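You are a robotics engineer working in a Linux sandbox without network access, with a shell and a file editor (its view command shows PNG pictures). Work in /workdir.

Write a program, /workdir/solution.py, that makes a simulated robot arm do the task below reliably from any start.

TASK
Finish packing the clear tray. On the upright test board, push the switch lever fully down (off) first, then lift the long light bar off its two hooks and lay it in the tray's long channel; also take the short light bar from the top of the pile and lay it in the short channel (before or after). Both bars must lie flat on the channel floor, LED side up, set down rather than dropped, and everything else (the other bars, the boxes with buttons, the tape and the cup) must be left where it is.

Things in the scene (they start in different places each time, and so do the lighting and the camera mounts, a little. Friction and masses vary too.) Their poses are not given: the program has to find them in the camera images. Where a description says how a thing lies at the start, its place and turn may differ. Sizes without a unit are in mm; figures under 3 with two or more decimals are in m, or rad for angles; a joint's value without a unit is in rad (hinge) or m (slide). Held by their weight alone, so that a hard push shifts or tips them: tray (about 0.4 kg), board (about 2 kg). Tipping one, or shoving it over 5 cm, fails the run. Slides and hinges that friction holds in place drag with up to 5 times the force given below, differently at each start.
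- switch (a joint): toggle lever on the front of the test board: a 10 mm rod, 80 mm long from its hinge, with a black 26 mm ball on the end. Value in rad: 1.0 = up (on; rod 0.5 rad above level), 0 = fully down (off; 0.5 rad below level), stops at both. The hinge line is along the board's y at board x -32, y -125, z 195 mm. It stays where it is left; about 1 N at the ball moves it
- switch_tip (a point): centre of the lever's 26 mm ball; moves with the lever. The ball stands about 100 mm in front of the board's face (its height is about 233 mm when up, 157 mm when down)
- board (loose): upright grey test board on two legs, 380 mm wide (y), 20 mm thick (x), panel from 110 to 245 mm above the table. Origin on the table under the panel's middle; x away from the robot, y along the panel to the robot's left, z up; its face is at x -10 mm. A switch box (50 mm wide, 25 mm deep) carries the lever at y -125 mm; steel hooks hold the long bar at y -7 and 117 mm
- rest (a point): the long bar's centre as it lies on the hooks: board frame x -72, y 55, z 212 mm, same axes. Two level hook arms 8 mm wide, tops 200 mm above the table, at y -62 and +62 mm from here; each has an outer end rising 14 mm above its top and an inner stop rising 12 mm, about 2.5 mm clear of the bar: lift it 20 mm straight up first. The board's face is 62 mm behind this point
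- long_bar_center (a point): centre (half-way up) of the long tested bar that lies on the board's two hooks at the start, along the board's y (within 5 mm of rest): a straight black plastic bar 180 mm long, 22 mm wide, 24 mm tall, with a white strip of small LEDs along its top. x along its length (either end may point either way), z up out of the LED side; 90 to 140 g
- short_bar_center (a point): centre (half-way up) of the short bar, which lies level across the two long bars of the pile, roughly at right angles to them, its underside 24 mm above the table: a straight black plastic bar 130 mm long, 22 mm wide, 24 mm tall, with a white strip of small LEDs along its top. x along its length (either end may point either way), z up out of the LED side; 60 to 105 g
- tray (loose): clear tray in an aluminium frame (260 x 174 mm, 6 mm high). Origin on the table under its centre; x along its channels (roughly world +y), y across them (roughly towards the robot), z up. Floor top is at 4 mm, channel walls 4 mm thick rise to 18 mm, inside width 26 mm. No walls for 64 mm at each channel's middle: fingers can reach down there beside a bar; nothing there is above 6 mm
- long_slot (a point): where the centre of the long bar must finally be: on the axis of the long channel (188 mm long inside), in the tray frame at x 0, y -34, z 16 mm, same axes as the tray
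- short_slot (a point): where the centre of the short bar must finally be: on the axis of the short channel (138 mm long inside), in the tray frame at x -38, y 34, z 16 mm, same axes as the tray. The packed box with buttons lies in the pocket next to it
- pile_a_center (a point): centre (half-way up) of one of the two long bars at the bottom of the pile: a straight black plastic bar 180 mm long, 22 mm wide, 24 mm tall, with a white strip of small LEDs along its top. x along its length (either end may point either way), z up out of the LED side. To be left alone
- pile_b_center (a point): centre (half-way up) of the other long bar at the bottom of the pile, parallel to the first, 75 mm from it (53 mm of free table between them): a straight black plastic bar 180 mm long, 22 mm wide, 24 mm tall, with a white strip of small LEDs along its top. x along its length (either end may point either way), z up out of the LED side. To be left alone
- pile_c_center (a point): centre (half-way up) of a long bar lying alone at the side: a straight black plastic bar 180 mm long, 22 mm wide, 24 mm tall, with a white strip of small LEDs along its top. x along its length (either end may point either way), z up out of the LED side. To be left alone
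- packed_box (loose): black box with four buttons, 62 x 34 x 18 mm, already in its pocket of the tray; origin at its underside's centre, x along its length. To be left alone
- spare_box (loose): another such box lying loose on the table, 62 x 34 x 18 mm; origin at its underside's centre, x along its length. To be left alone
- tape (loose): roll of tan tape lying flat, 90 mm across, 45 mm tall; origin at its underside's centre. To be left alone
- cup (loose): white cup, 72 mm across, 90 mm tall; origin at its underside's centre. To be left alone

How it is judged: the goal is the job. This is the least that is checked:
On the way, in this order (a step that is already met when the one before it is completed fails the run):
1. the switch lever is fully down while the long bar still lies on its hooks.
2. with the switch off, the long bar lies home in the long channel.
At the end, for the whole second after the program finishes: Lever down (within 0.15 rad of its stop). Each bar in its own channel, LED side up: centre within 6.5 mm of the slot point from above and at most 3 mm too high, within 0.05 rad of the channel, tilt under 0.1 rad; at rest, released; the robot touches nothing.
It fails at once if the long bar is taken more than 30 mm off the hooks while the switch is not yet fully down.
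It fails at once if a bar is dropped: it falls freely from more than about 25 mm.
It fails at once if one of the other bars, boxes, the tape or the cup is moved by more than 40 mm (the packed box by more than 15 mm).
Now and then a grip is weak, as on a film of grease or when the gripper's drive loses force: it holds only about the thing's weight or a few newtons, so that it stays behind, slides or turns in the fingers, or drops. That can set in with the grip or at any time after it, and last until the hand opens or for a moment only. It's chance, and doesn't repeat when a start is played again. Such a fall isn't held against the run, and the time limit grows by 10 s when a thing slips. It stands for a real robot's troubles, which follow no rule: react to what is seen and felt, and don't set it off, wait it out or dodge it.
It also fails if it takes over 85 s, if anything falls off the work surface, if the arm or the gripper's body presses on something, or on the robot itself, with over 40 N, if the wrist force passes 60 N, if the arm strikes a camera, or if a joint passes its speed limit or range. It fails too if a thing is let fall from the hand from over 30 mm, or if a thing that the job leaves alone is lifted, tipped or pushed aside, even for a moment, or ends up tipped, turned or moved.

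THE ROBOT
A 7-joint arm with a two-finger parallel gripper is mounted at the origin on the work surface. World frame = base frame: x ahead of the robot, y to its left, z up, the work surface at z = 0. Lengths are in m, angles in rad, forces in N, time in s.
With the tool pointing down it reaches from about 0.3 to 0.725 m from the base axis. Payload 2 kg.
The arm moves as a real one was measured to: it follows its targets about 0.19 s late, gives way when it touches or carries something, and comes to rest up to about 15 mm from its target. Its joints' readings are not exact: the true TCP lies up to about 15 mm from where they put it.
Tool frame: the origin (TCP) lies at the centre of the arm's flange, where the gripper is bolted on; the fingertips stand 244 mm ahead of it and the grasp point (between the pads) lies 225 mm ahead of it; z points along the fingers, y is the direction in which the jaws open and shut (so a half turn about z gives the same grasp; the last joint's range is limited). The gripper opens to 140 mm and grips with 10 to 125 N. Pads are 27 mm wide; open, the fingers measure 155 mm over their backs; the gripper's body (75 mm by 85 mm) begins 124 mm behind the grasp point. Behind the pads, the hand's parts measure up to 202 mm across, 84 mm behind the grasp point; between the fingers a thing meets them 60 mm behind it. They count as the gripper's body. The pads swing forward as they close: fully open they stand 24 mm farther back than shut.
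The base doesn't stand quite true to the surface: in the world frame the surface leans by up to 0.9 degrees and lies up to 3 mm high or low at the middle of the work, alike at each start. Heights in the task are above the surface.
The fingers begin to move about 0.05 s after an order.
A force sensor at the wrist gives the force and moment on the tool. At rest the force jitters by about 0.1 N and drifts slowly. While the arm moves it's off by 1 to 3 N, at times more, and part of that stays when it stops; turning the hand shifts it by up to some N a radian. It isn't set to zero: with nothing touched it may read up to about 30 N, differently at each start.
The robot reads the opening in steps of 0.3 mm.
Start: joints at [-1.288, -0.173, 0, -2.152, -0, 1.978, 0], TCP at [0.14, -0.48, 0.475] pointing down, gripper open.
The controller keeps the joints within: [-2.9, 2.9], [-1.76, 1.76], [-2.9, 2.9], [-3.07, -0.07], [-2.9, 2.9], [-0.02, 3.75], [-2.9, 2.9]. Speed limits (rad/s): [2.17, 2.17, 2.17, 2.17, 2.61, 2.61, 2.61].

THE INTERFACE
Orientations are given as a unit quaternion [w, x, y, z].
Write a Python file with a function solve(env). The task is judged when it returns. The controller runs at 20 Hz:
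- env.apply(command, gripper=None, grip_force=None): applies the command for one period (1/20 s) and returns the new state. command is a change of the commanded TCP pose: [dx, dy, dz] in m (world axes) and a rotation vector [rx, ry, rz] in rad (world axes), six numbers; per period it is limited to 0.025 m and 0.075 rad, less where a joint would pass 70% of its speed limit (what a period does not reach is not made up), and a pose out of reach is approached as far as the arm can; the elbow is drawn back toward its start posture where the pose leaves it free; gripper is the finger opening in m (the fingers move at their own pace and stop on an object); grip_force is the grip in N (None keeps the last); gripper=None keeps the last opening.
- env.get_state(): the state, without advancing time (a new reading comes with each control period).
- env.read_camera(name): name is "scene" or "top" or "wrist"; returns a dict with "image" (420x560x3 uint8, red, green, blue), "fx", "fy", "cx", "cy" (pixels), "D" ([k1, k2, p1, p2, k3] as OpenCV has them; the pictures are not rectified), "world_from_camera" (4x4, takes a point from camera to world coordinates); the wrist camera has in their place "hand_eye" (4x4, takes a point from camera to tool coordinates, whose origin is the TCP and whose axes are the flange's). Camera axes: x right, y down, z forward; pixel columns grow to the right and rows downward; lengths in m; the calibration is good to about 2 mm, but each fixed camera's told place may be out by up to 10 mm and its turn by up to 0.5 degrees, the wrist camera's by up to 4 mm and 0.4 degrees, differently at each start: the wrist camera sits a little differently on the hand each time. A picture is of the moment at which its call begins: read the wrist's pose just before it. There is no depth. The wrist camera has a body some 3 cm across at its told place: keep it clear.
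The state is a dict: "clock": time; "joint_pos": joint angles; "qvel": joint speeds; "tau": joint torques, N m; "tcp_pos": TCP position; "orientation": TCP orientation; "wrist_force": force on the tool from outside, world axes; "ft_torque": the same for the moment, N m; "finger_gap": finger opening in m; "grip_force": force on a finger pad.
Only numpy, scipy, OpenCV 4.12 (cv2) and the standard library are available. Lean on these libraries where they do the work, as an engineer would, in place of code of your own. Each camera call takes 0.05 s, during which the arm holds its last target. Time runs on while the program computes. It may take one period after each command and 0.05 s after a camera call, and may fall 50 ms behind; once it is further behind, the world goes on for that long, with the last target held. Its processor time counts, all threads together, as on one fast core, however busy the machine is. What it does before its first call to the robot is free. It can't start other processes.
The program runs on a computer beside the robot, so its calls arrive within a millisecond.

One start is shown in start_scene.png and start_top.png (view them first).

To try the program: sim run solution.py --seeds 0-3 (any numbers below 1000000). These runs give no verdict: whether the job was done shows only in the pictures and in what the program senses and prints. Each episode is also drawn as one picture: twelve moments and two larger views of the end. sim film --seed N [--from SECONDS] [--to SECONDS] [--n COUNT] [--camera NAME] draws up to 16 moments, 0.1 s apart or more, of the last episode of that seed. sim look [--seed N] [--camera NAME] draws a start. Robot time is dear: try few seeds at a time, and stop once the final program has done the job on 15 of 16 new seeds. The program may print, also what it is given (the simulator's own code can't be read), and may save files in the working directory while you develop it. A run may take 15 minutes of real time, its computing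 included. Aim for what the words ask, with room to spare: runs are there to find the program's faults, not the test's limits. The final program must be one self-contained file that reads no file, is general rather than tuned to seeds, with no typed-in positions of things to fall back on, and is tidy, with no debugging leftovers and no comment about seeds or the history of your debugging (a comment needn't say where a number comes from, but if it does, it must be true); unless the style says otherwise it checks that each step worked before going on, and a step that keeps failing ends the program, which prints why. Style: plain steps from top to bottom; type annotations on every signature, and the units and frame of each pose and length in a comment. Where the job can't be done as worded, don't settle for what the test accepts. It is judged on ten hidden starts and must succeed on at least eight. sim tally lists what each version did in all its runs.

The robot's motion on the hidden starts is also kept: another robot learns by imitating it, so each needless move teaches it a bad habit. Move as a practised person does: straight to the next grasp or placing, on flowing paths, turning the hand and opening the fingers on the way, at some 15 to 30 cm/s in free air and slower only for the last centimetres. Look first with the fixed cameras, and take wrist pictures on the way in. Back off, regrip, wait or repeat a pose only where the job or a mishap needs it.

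```bash
cd /workdir; ls -la; sim --help; python3 -c "import sys;print(sys.version)"; nproc
```

View /workdir/start_scene.png

View /workdir/start_top.png

```text
total 668
drwxr-xr-x  3 agent agent   4096 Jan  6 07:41 .
drwxr-xr-x 23 root  root    4096 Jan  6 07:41 ..
drwxr-xr-x  2 agent agent   4096 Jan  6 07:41 pics
-rw-r--r--  1 agent agent 355284 Jan  1  1970 start_scene.png
-rw-r--r--  1 agent agent 312663 Jan  1  1970 start_top.png
usage: sim [-h] {run,look,film,tally} ...

positional arguments:
  {run,look,film,tally}

options:
  -h, --help            show this help message and exit
3.13.15 (main, Aug  5 2026, 12:25:43) [GCC 15.3.0]
4
```

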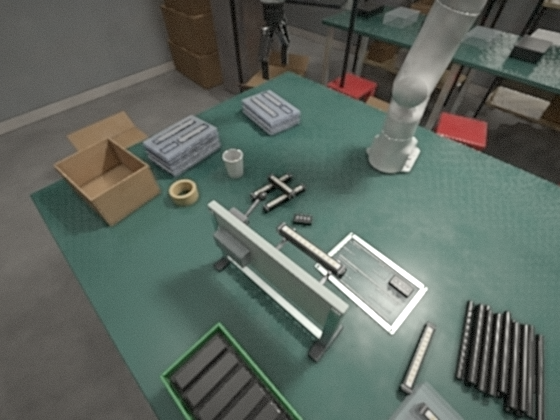

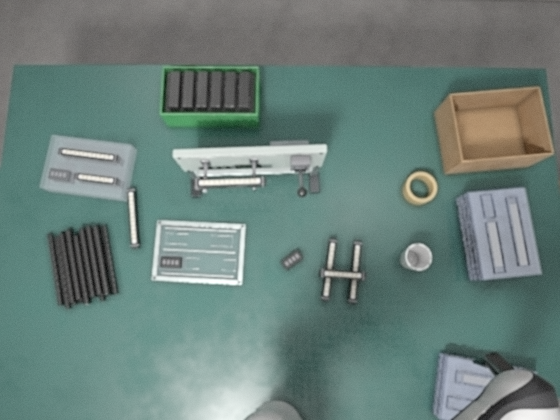

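```bash
cd /workdir; for c in run look film tally; do sim $c --help; done; ls pics; python3 -c "import cv2,scipy,numpy;print(cv2.__version__,scipy.__version__,numpy.__version__)"; python3 -c "import matplotlib"; sim look --seed 1; sim look --seed 1 --camera wrist; ls pics
```

```text
usage: sim run [-h] [--seeds SEEDS] [--film] program

positional arguments:
  program

options:
  -h, --help     show this help message and exit
  --seeds SEEDS
  --film
usage: sim look [-h] [--seed SEED] [--camera CAMERA]

options:
  -h, --help       show this help message and exit
  --seed SEED
  --camera CAMERA
usage: sim film [-h] [--seed SEED] [--from START] [--to STOP] [--n N]
                [--camera CAMERA]

options:
  -h, --help       show this help message and exit
  --seed SEED
  --from START
  --to STOP
  --n N
  --camera CAMERA
usage: sim tally [-h] [program]

positional arguments:
  program

options:
  -h, --help  show this help message and exit
4.12.0 1.16.1 2.3.5
picture: /workdir/pics/look_1.png
picture: /workdir/pics/look_2.png
look_1.png
look_2.png
Traceback (most recent call last):
  File "<string>", line 1, in <module>
    import matplotlib
ModuleNotFoundError: No module named 'matplotlib'
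```

View /workdir/pics/look_1.png

View /workdir/pics/look_2.png

```bash
cd /workdir; mkdir -p d; cat > cap.py <<'E'
import numpy as np, pickle, cv2, os, glob
def solve(env):
    out={'state':env.get_state()}
    for n in ('top','scene','wrist'):
        out[n]=env.read_camera(n)
    out['top2']=env.read_camera('top')
    k=len(glob.glob('/workdir/d/cap*.pkl'))
    import hashlib
    h=hashlib.md5(out['top']['world_from_camera'].tobytes() if hasattr(out['top']['world_from_camera'],'tobytes') else b'').hexdigest()[:6]
    pickle.dump(out,open(f'd/cap_{h}.pkl','wb'))
    print(h)
    np.set_printoptions(precision=4,suppress=True)
    for n in ('top','scene','wrist'):
        print(n,{k:v for k,v in out[n].items() if k!='image'})
    print(out['state'], [a for a in dir(env) if a[0]!='_'])
E
time sim run cap.py --seeds 0-1; ls d pics
```

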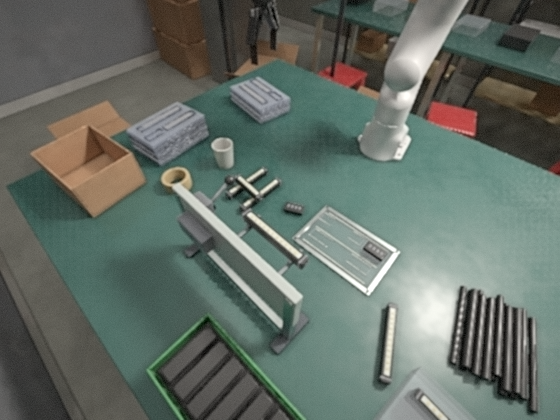

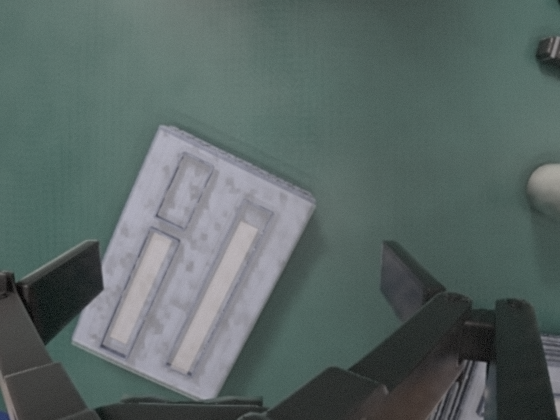

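```text
seed 0: ran (1.5 s)
  peaks (forces smoothed over 0.04 s; joint_speed as a share of its limit): {'wrist_N': 0.06, 'joint_speed': 0.0}
  printed:
    a00f04
    top {'fx': 440.8680763889057, 'fy': 440.8680763889057, 'cx': 277.75686568725007, 'cy': 209.00034569917213, 'D': array([-0.0229,  0.    ,  0.    ,  0.    ,  0.    ]), 'world_from_camera': array([[-0.0289, -0.978 ,  0.2066,  0.3541],
           [-0.9996,  0.0289, -0.003 , -0.0232],
           [-0.003 , -0.2066, -0.9784,  1.2712],
           [ 0.    ,  0.    ,  0.    ,  1.    ]])}
    scene {'fx': 278.6794125402861, 'fy': 278.6794125402861, 'cx': 277.6180464893159, 'cy': 208.5207311403811, 'D': array([-0.0126,  0.    ,  0.    ,  0.    ,  0.    ]), 'world_from_camera': array([[-0.7209,  0.5415, -0.4326,  0.9005],
           [ 0.6931,  0.5695, -0.442 ,  0.3232],
           [ 0.007 , -0.6184, -0.7858,  0.7416],
           [ 0.    ,  0.    ,  0.    ,  1.    ]])}
    wrist {'fx': 421.9661533024237, 'fy': 421.9661533024237, 'cx': 277.2328655928742, 'cy': 212.1146448990247, 'D': array([-0.1197,  0.    ,  0.    ,  0.    ,  0.    ]), 'hand_eye': array([[ 0.0008,  0.9805,  0.1966, -0.0661],
           [-1.    ,  0.0007,  0.0004, -0.0158],
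           [ 0.0002, -0.1966,  0.9805,  0.021 ],
           [ 0.    ,  0.    ,  0.    ,  1.    ]])}
    {'clock': 0.0, 'joint_pos': array([-1.288 , -0.1742,  0.0003, -2.151 , -0.    ,  1.9786,  0.    ]), 'qvel': array([-0.0023, -0.0009, -0.0016,  0.0001,  0.0008,  0.0038,  0.0005]), 'tau': array([ -0.1926, -25.2328,  -0.3889,  23.6642,   0.6458,   2.4726,
            -0.0337]), 'tcp_pos': array([ 0.1397, -0.4801,  0.4759]), 'orientation': array([ 0.0006,  0.7998, -0.6003,  0.0007]), 'wrist_force': array([  7.2818,  13.9714, -23.4005]), 'ft_torque': array([ 0.4566, -0.0144,  0.1317]), 'grip_force': 0.0, 'finger_gap': 0.139988} ['MotionError', 'apply', 'get_state', 'read_camera']
seed 1: ran (1.5 s)
  peaks (forces smoothed over 0.04 s; joint_speed as a share of its limit): {'wrist_N': 0.06, 'joint_speed': 0.0}
  printed:
    5b344a
    top {'fx': 440.8680763889057, 'fy': 440.8680763889057, 'cx': 277.75686568725007, 'cy': 209.00034569917213, 'D': array([-0.0229,  0.    ,  0.    ,  0.    ,  0.    ]), 'world_from_camera': array([[-0.0404, -0.9758,  0.2149,  0.3316],
           [-0.9991,  0.0422,  0.0037, -0.0112],
           [-0.0127, -0.2145, -0.9766,  1.2889],
           [ 0.    ,  0.    ,  0.    ,  1.    ]])}
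    scene {'fx': 278.6794125402861, 'fy': 278.6794125402861, 'cx': 277.6180464893159, 'cy': 208.5207311403811, 'D': array([-0.0126,  0.    ,  0.    ,  0.    ,  0.    ]), 'world_from_camera': array([[-0.684 ,  0.5699, -0.4553,  0.9052],
           [ 0.7294,  0.5368, -0.424 ,  0.303 ],
           [ 0.0028, -0.6221, -0.7829,  0.6994],
           [ 0.    ,  0.    ,  0.    ,  1.    ]])}
    wrist {'fx': 421.9661533024237, 'fy': 421.9661533024237, 'cx': 277.2328655928742, 'cy': 212.1146448990247, 'D': array([-0.1197,  0.    ,  0.    ,  0.    ,  0.    ]), 'hand_eye': array([[ 0.0008,  0.9805,  0.1966, -0.0661],
           [-1.    ,  0.0007,  0.0004, -0.0158],
           [ 0.0002, -0.1966,  0.9805,  0.021 ],
           [ 0.    ,  0.    ,  0.    ,  1.    ]])}
    {'clock': 0.0, 'joint_pos': array([-1.288 , -0.1742,  0.0003, -2.151 ,  0.    ,  1.9786, -0.    ]), 'qvel': array([-0.002 , -0.0001,  0.0027,  0.0021,  0.0011,  0.0021,  0.0012]), 'tau': array([ -0.1893, -25.2085,  -0.3772,  23.6932,   0.6675,   2.4819,
            -0.034 ]), 'tcp_pos': array([ 0.1397, -0.4801,  0.4759]), 'orientation': array([ 0.0006,  0.7998, -0.6003,  0.0007]), 'wrist_force': array([  2.0739, -13.3365,  -6.0346]), 'ft_torque': array([ 0.0312, -0.0184,  0.036 ]), 'grip_force': 0.0, 'finger_gap': 0.139988} ['MotionError', 'apply', 'get_state', 'read_camera']
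2 run
d:
cap_5b344a.pkl
cap_a00f04.pkl

pics:
look_1.png
look_2.png

real	0m3.639s
user	0m0.018s
sys	0m0.009s
```

```bash
cd /workdir; cat > cap.py <<'E'
import numpy as np, pickle, glob
def solve(env):
    out={'state':env.get_state()}
    for n in ('top','scene','wrist'):
        out[n]=env.read_camera(n)
    import hashlib
    h=hashlib.md5(out['top']['world_from_camera'].tobytes()).hexdigest()[:6]
    pickle.dump(out,open(f'd/cap_{h}.pkl','wb'))
    print(h)
E
sim run cap.py --seeds 2-11 | grep -A1 printed | grep -v -e printed -e '^--' | tr -d ' ' > /tmp/h; i=2; for h in $(cat /tmp/h); do mv d/cap_$h.pkl d/s$i.pkl; i=$((i+1)); done; mv d/cap_a00f04.pkl d/s0.pkl; mv d/cap_5b344a.pkl d/s1.pkl
python3 - <<'E'
import pickle,cv2,numpy as np
D=[pickle.load(open(f'd/s{i}.pkl','rb')) for i in range(12)]
ims=[d['top']['image'][...,::-1] for d in D]
cv2.imwrite('pics/m.png',np.vstack([np.hstack(ims[i*3:i*3+3]) for i in range(4)]))
cv2.imwrite('pics/z.png',cv2.resize(ims[0][110:330,110:400],None,fx=5,fy=5,interpolation=cv2.INTER_CUBIC))
cv2.imwrite('pics/z2.png',cv2.resize(D[0]['scene']['image'][150:380,170:450,::-1],None,fx=5,fy=5,interpolation=cv2.INTER_CUBIC))
E
```

View /workdir/pics/m.png

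View /workdir/pics/z.png

View /workdir/pics/z2.png

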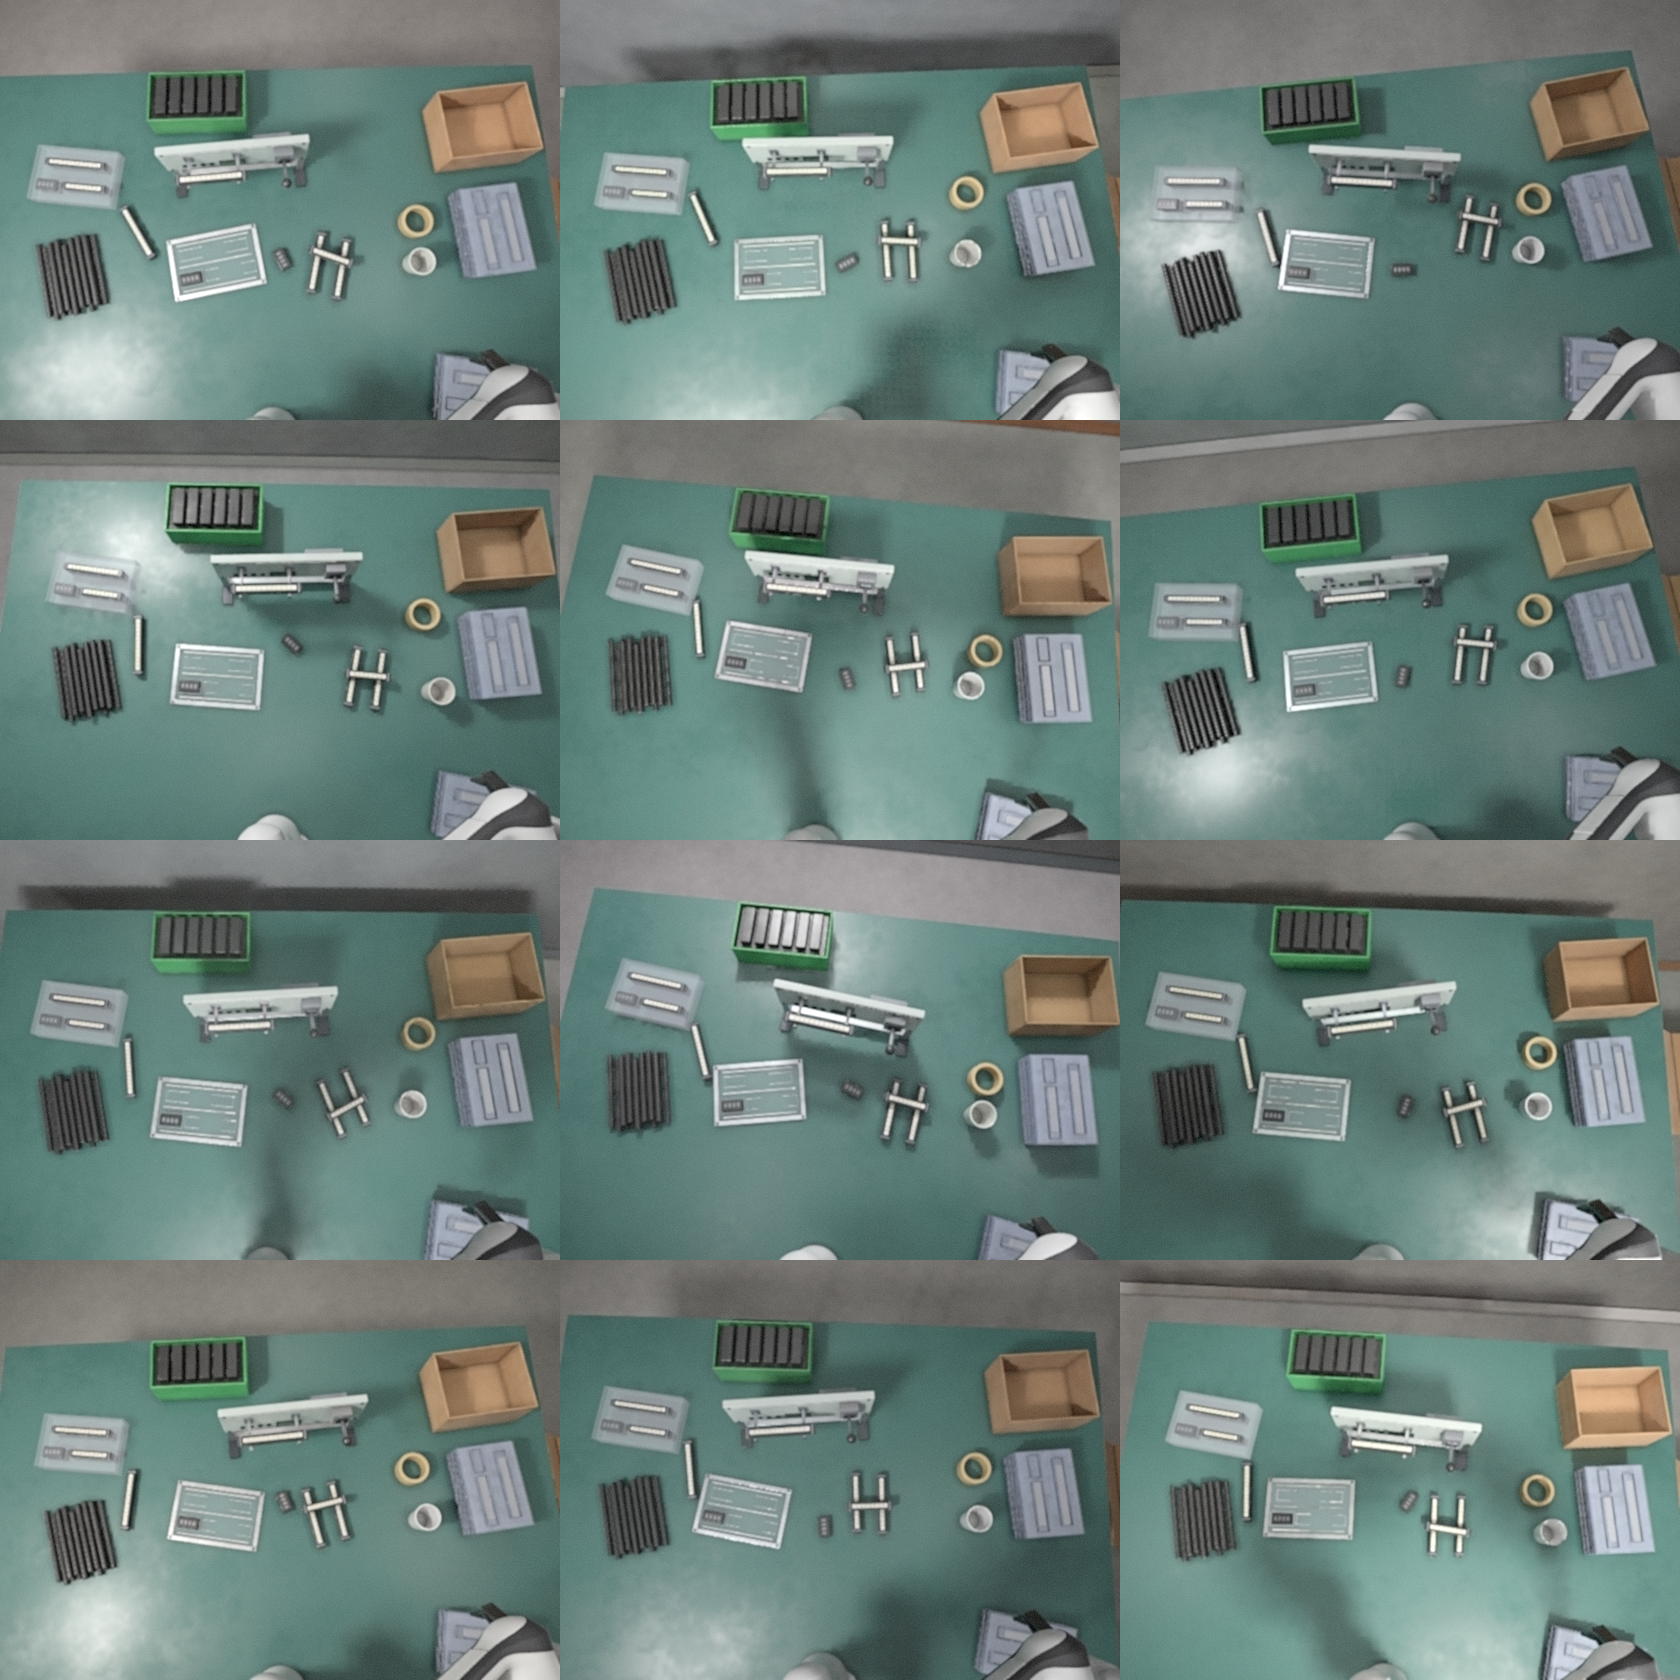

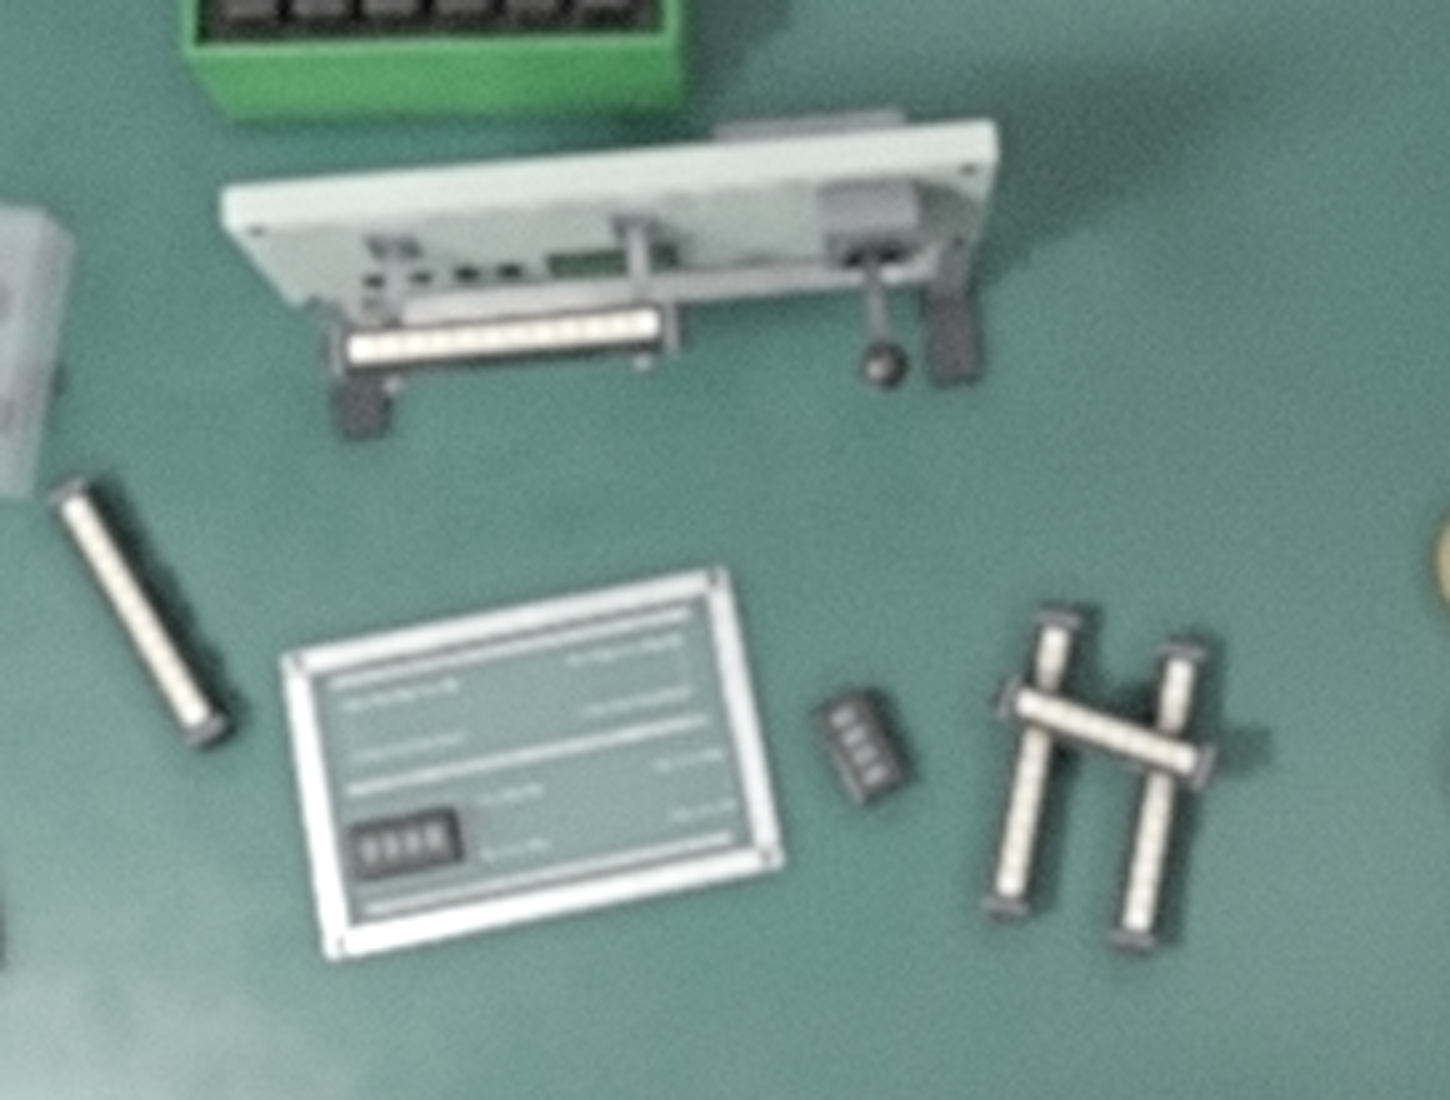

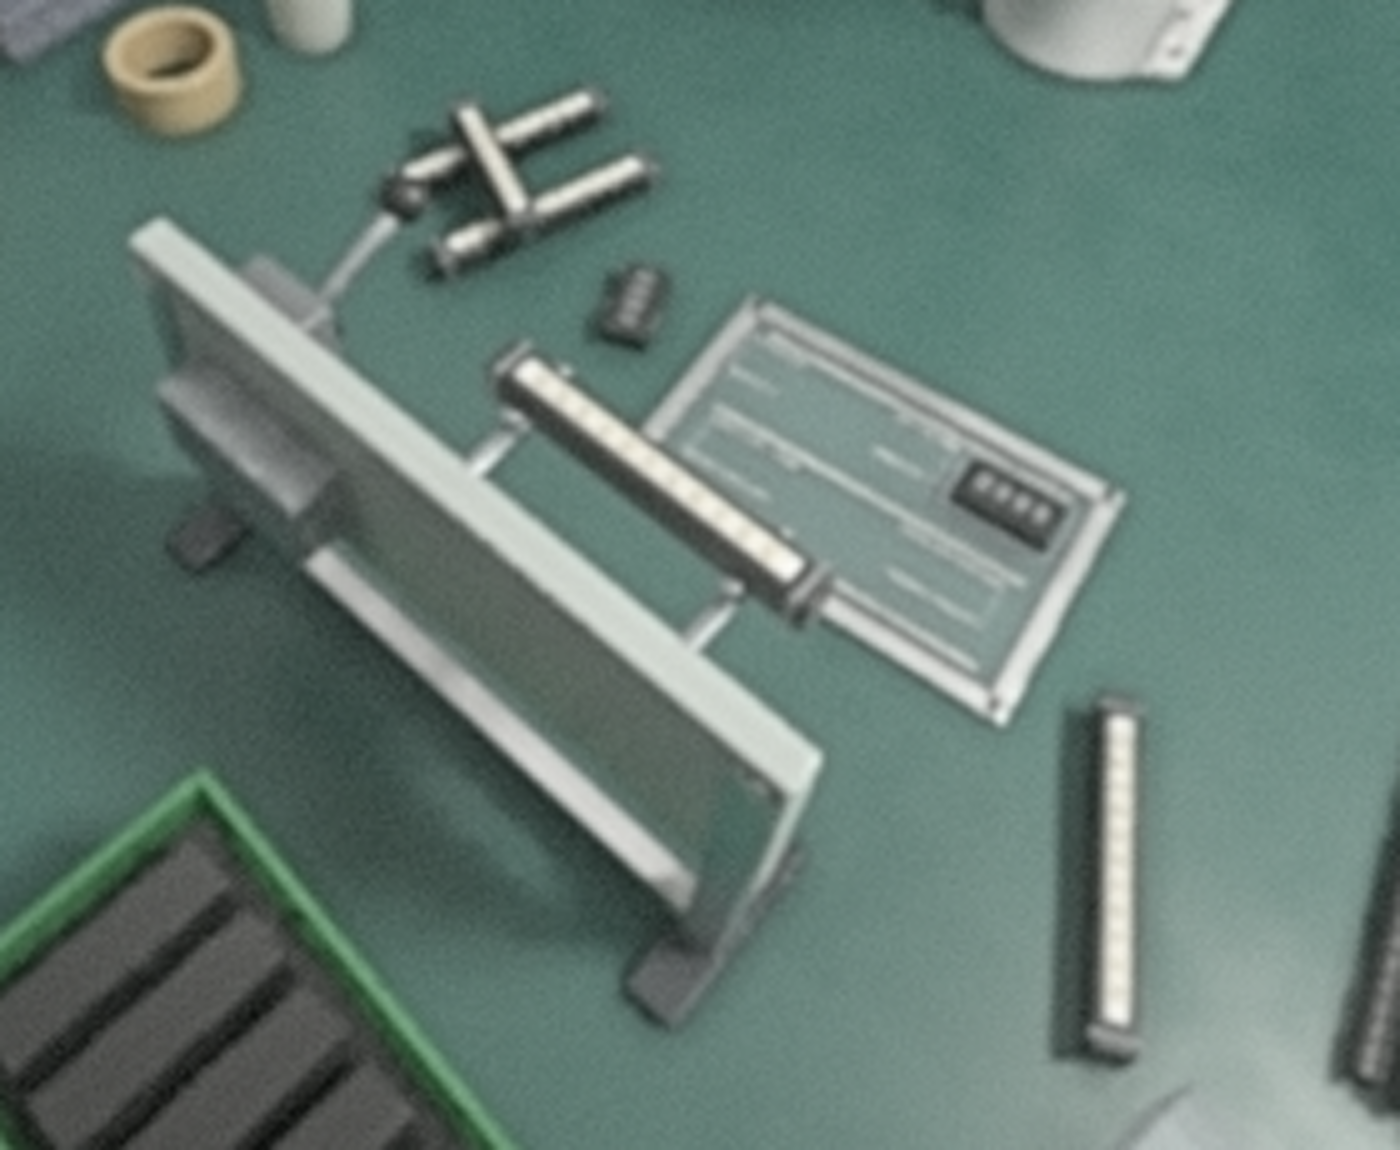

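```bash
cd /workdir; cat > v0.py <<'E'
import numpy as np, cv2, pickle, time
from scipy.spatial.transform import Rotation as Rot
def project(cam,T,P):
    Pc=(P-T[:3,3])@T[:3,:3]
    xy=Pc[...,:2]/Pc[...,2:]
    r2=(xy**2).sum(-1,keepdims=True)
    return xy*(1+cam['D'][0]*r2)*[cam['fx'],cam['fy']]+[cam['cx'],cam['cy']]
def plan(cam,T,img,z,x0,x1,y0,y1,res):
    X,Y=np.meshgrid(np.arange(x0,x1,res),np.arange(y0,y1,res))
    uv=project(cam,T,np.dstack([X,Y,np.full_like(X,z)])).astype(np.float32)
    return cv2.remap(img,uv,None,cv2.INTER_LINEAR,borderMode=cv2.BORDER_REPLICATE)
RES=.003
def stencil(rects,yaw,half):
    n=int(half/RES); g=np.arange(-n,n+1)*RES
    X,Y=np.meshgrid(g,g); u=X*np.cos(yaw)+Y*np.sin(yaw); v=-X*np.sin(yaw)+Y*np.cos(yaw)
    k=np.zeros_like(X)
    for cx,cy,lx,ly,w in rects:
        m=np.clip((lx/2-abs(u-cx))/RES+.5,0,1)*np.clip((ly/2-abs(v-cy))/RES+.5,0,1)
        k+=w*m
    return (k/np.abs(k).sum()*2).astype(np.float32)
def strip(cx,cy,lx,ly,w=1):
    if lx>ly: return [(cx,cy,lx,ly,2*w),(cx,cy,lx+.012,2*ly*lx/(lx+.012),-w)]
    return [(cx,cy,lx,ly,2*w),(cx,cy,2*lx*ly/(ly+.012),ly+.012,-w)]
def search(cam,parts,yaws,box,half):
    T=cam['world_from_camera']; red=cam['image'][...,0].astype(np.float32)
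    views=[plan(cam,T,red,z,*box,RES) for z,_ in parts]
    best=(-1e9,)
    for a in yaws:
        s=sum(cv2.filter2D(v,-1,stencil(r,a,half)) for v,(_,r) in zip(views,parts))
        _,m,_,(i,j)=cv2.minMaxLoc(s)
        if m>best[0]: best=(m,box[0]+i*RES,box[2]+j*RES,a)
    return np.array(best)
BOX=(.2,.85,-.5,.5)
def coarse(cam):
    tray=search(cam,[(.006,strip(0,.081,.26,.012)+strip(0,-.081,.26,.012)+strip(.124,0,.012,.174)+strip(-.124,0,.012,.174))],np.pi/2+np.arange(-.5,.5,.04),BOX,.17)
    board=search(cam,[(.224,strip(-.072,.055,.012,.16)),(.245,[(.004,0,.012,.38,1),(.016,0,.012,.38,-1)])],np.arange(-.5,.5,.03),BOX,.21)
    pile=search(cam,[(.024,strip(0,.0375,.16,.012)+strip(0,-.0375,.16,.012))],np.arange(-1.57,1.57,.06),BOX,.11)
    short=search(cam,[(.048,strip(0,0,.11,.012))],pile[3]-np.pi/2+np.arange(-.5,.5,.04),(pile[1]-.12,pile[1]+.12,pile[2]-.12,pile[2]+.12),.07)
    return tray,board,pile,short
if __name__=='__main__':
    np.set_printoptions(precision=3,suppress=True,linewidth=200)
    for i in range(12):
        d=pickle.load(open(f'd/s{i}.pkl','rb')); t=time.process_time()
        print(i,*coarse(d['top']),round(time.process_time()-t,2))
    ims=[pickle.load(open(f'd/s{i}.pkl','rb'))['wrist']['image'][200:,:,::-1] for i in range(12)]
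    cv2.imwrite('pics/m.png',np.vstack([np.hstack(ims[i*3:i*3+3]) for i in range(4)]))
E
python3 v0.py
```

View /workdir/pics/m.png

```text
0 [73.914  0.473  0.157  1.751] [208.13    0.737   0.085   0.07 ] [80.406  0.455 -0.167 -0.25 ] [92.938  0.476 -0.17  -1.961] 0.66
1 [55.897  0.449  0.172  1.591] [206.998   0.74    0.04   -0.02 ] [77.028  0.482 -0.176 -0.01 ] [92.117  0.506 -0.179 -1.641] 0.52
2 [66.074  0.488  0.199  1.351] [195.317   0.725   0.001  -0.17 ] [78.276  0.542 -0.251 -0.31 ] [84.102  0.563 -0.263 -1.861] 0.52
3 [67.628  0.452  0.172  1.511] [210.901   0.737  -0.029   0.04 ] [77.672  0.461 -0.26  -0.19 ] [89.801  0.464 -0.254 -1.661] 0.55
4 [59.922  0.518  0.208  1.511] [222.227   0.734   0.055  -0.02 ] [84.911  0.53  -0.206  0.17 ] [91.501  0.518 -0.209 -1.381] 0.56
5 [67.488  0.494  0.187  1.591] [200.477   0.728   0.025  -0.02 ] [82.22   0.509 -0.23  -0.25 ] [90.652  0.536 -0.236 -1.801] 0.55
6 [57.557  0.437  0.196  1.471] [198.879   0.71    0.016   0.07 ] [66.955  0.464 -0.218  0.35 ] [79.532  0.452 -0.227 -1.081] 0.55
7 [66.307  0.467  0.214  1.751] [190.156   0.695  -0.008  -0.11 ] [75.698  0.458 -0.206 -0.13 ] [92.546  0.479 -0.212 -1.721] 0.57
8 [59.03   0.443  0.232  1.511] [215.017   0.707   0.019   0.16 ] [75.533  0.434 -0.233  0.23 ] [82.362  0.449 -0.23  -1.281] 0.55
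9 [63.644  0.503  0.169  1.391] [198.086   0.743  -0.062   0.07 ] [78.671  0.494 -0.149  0.17 ] [88.86   0.515 -0.143 -1.381] 0.57
10 [59.343  0.461  0.25   1.391] [199.634   0.725   0.079   0.1  ] [74.87   0.491 -0.122  0.05 ] [88.506  0.482 -0.125 -1.501] 0.56
11 [47.933  0.476  0.25   1.591] [226.025   0.689  -0.023  -0.05 ] [80.848  0.452 -0.152 -0.01 ] [94.867  0.437 -0.152 -1.681] 0.56
```

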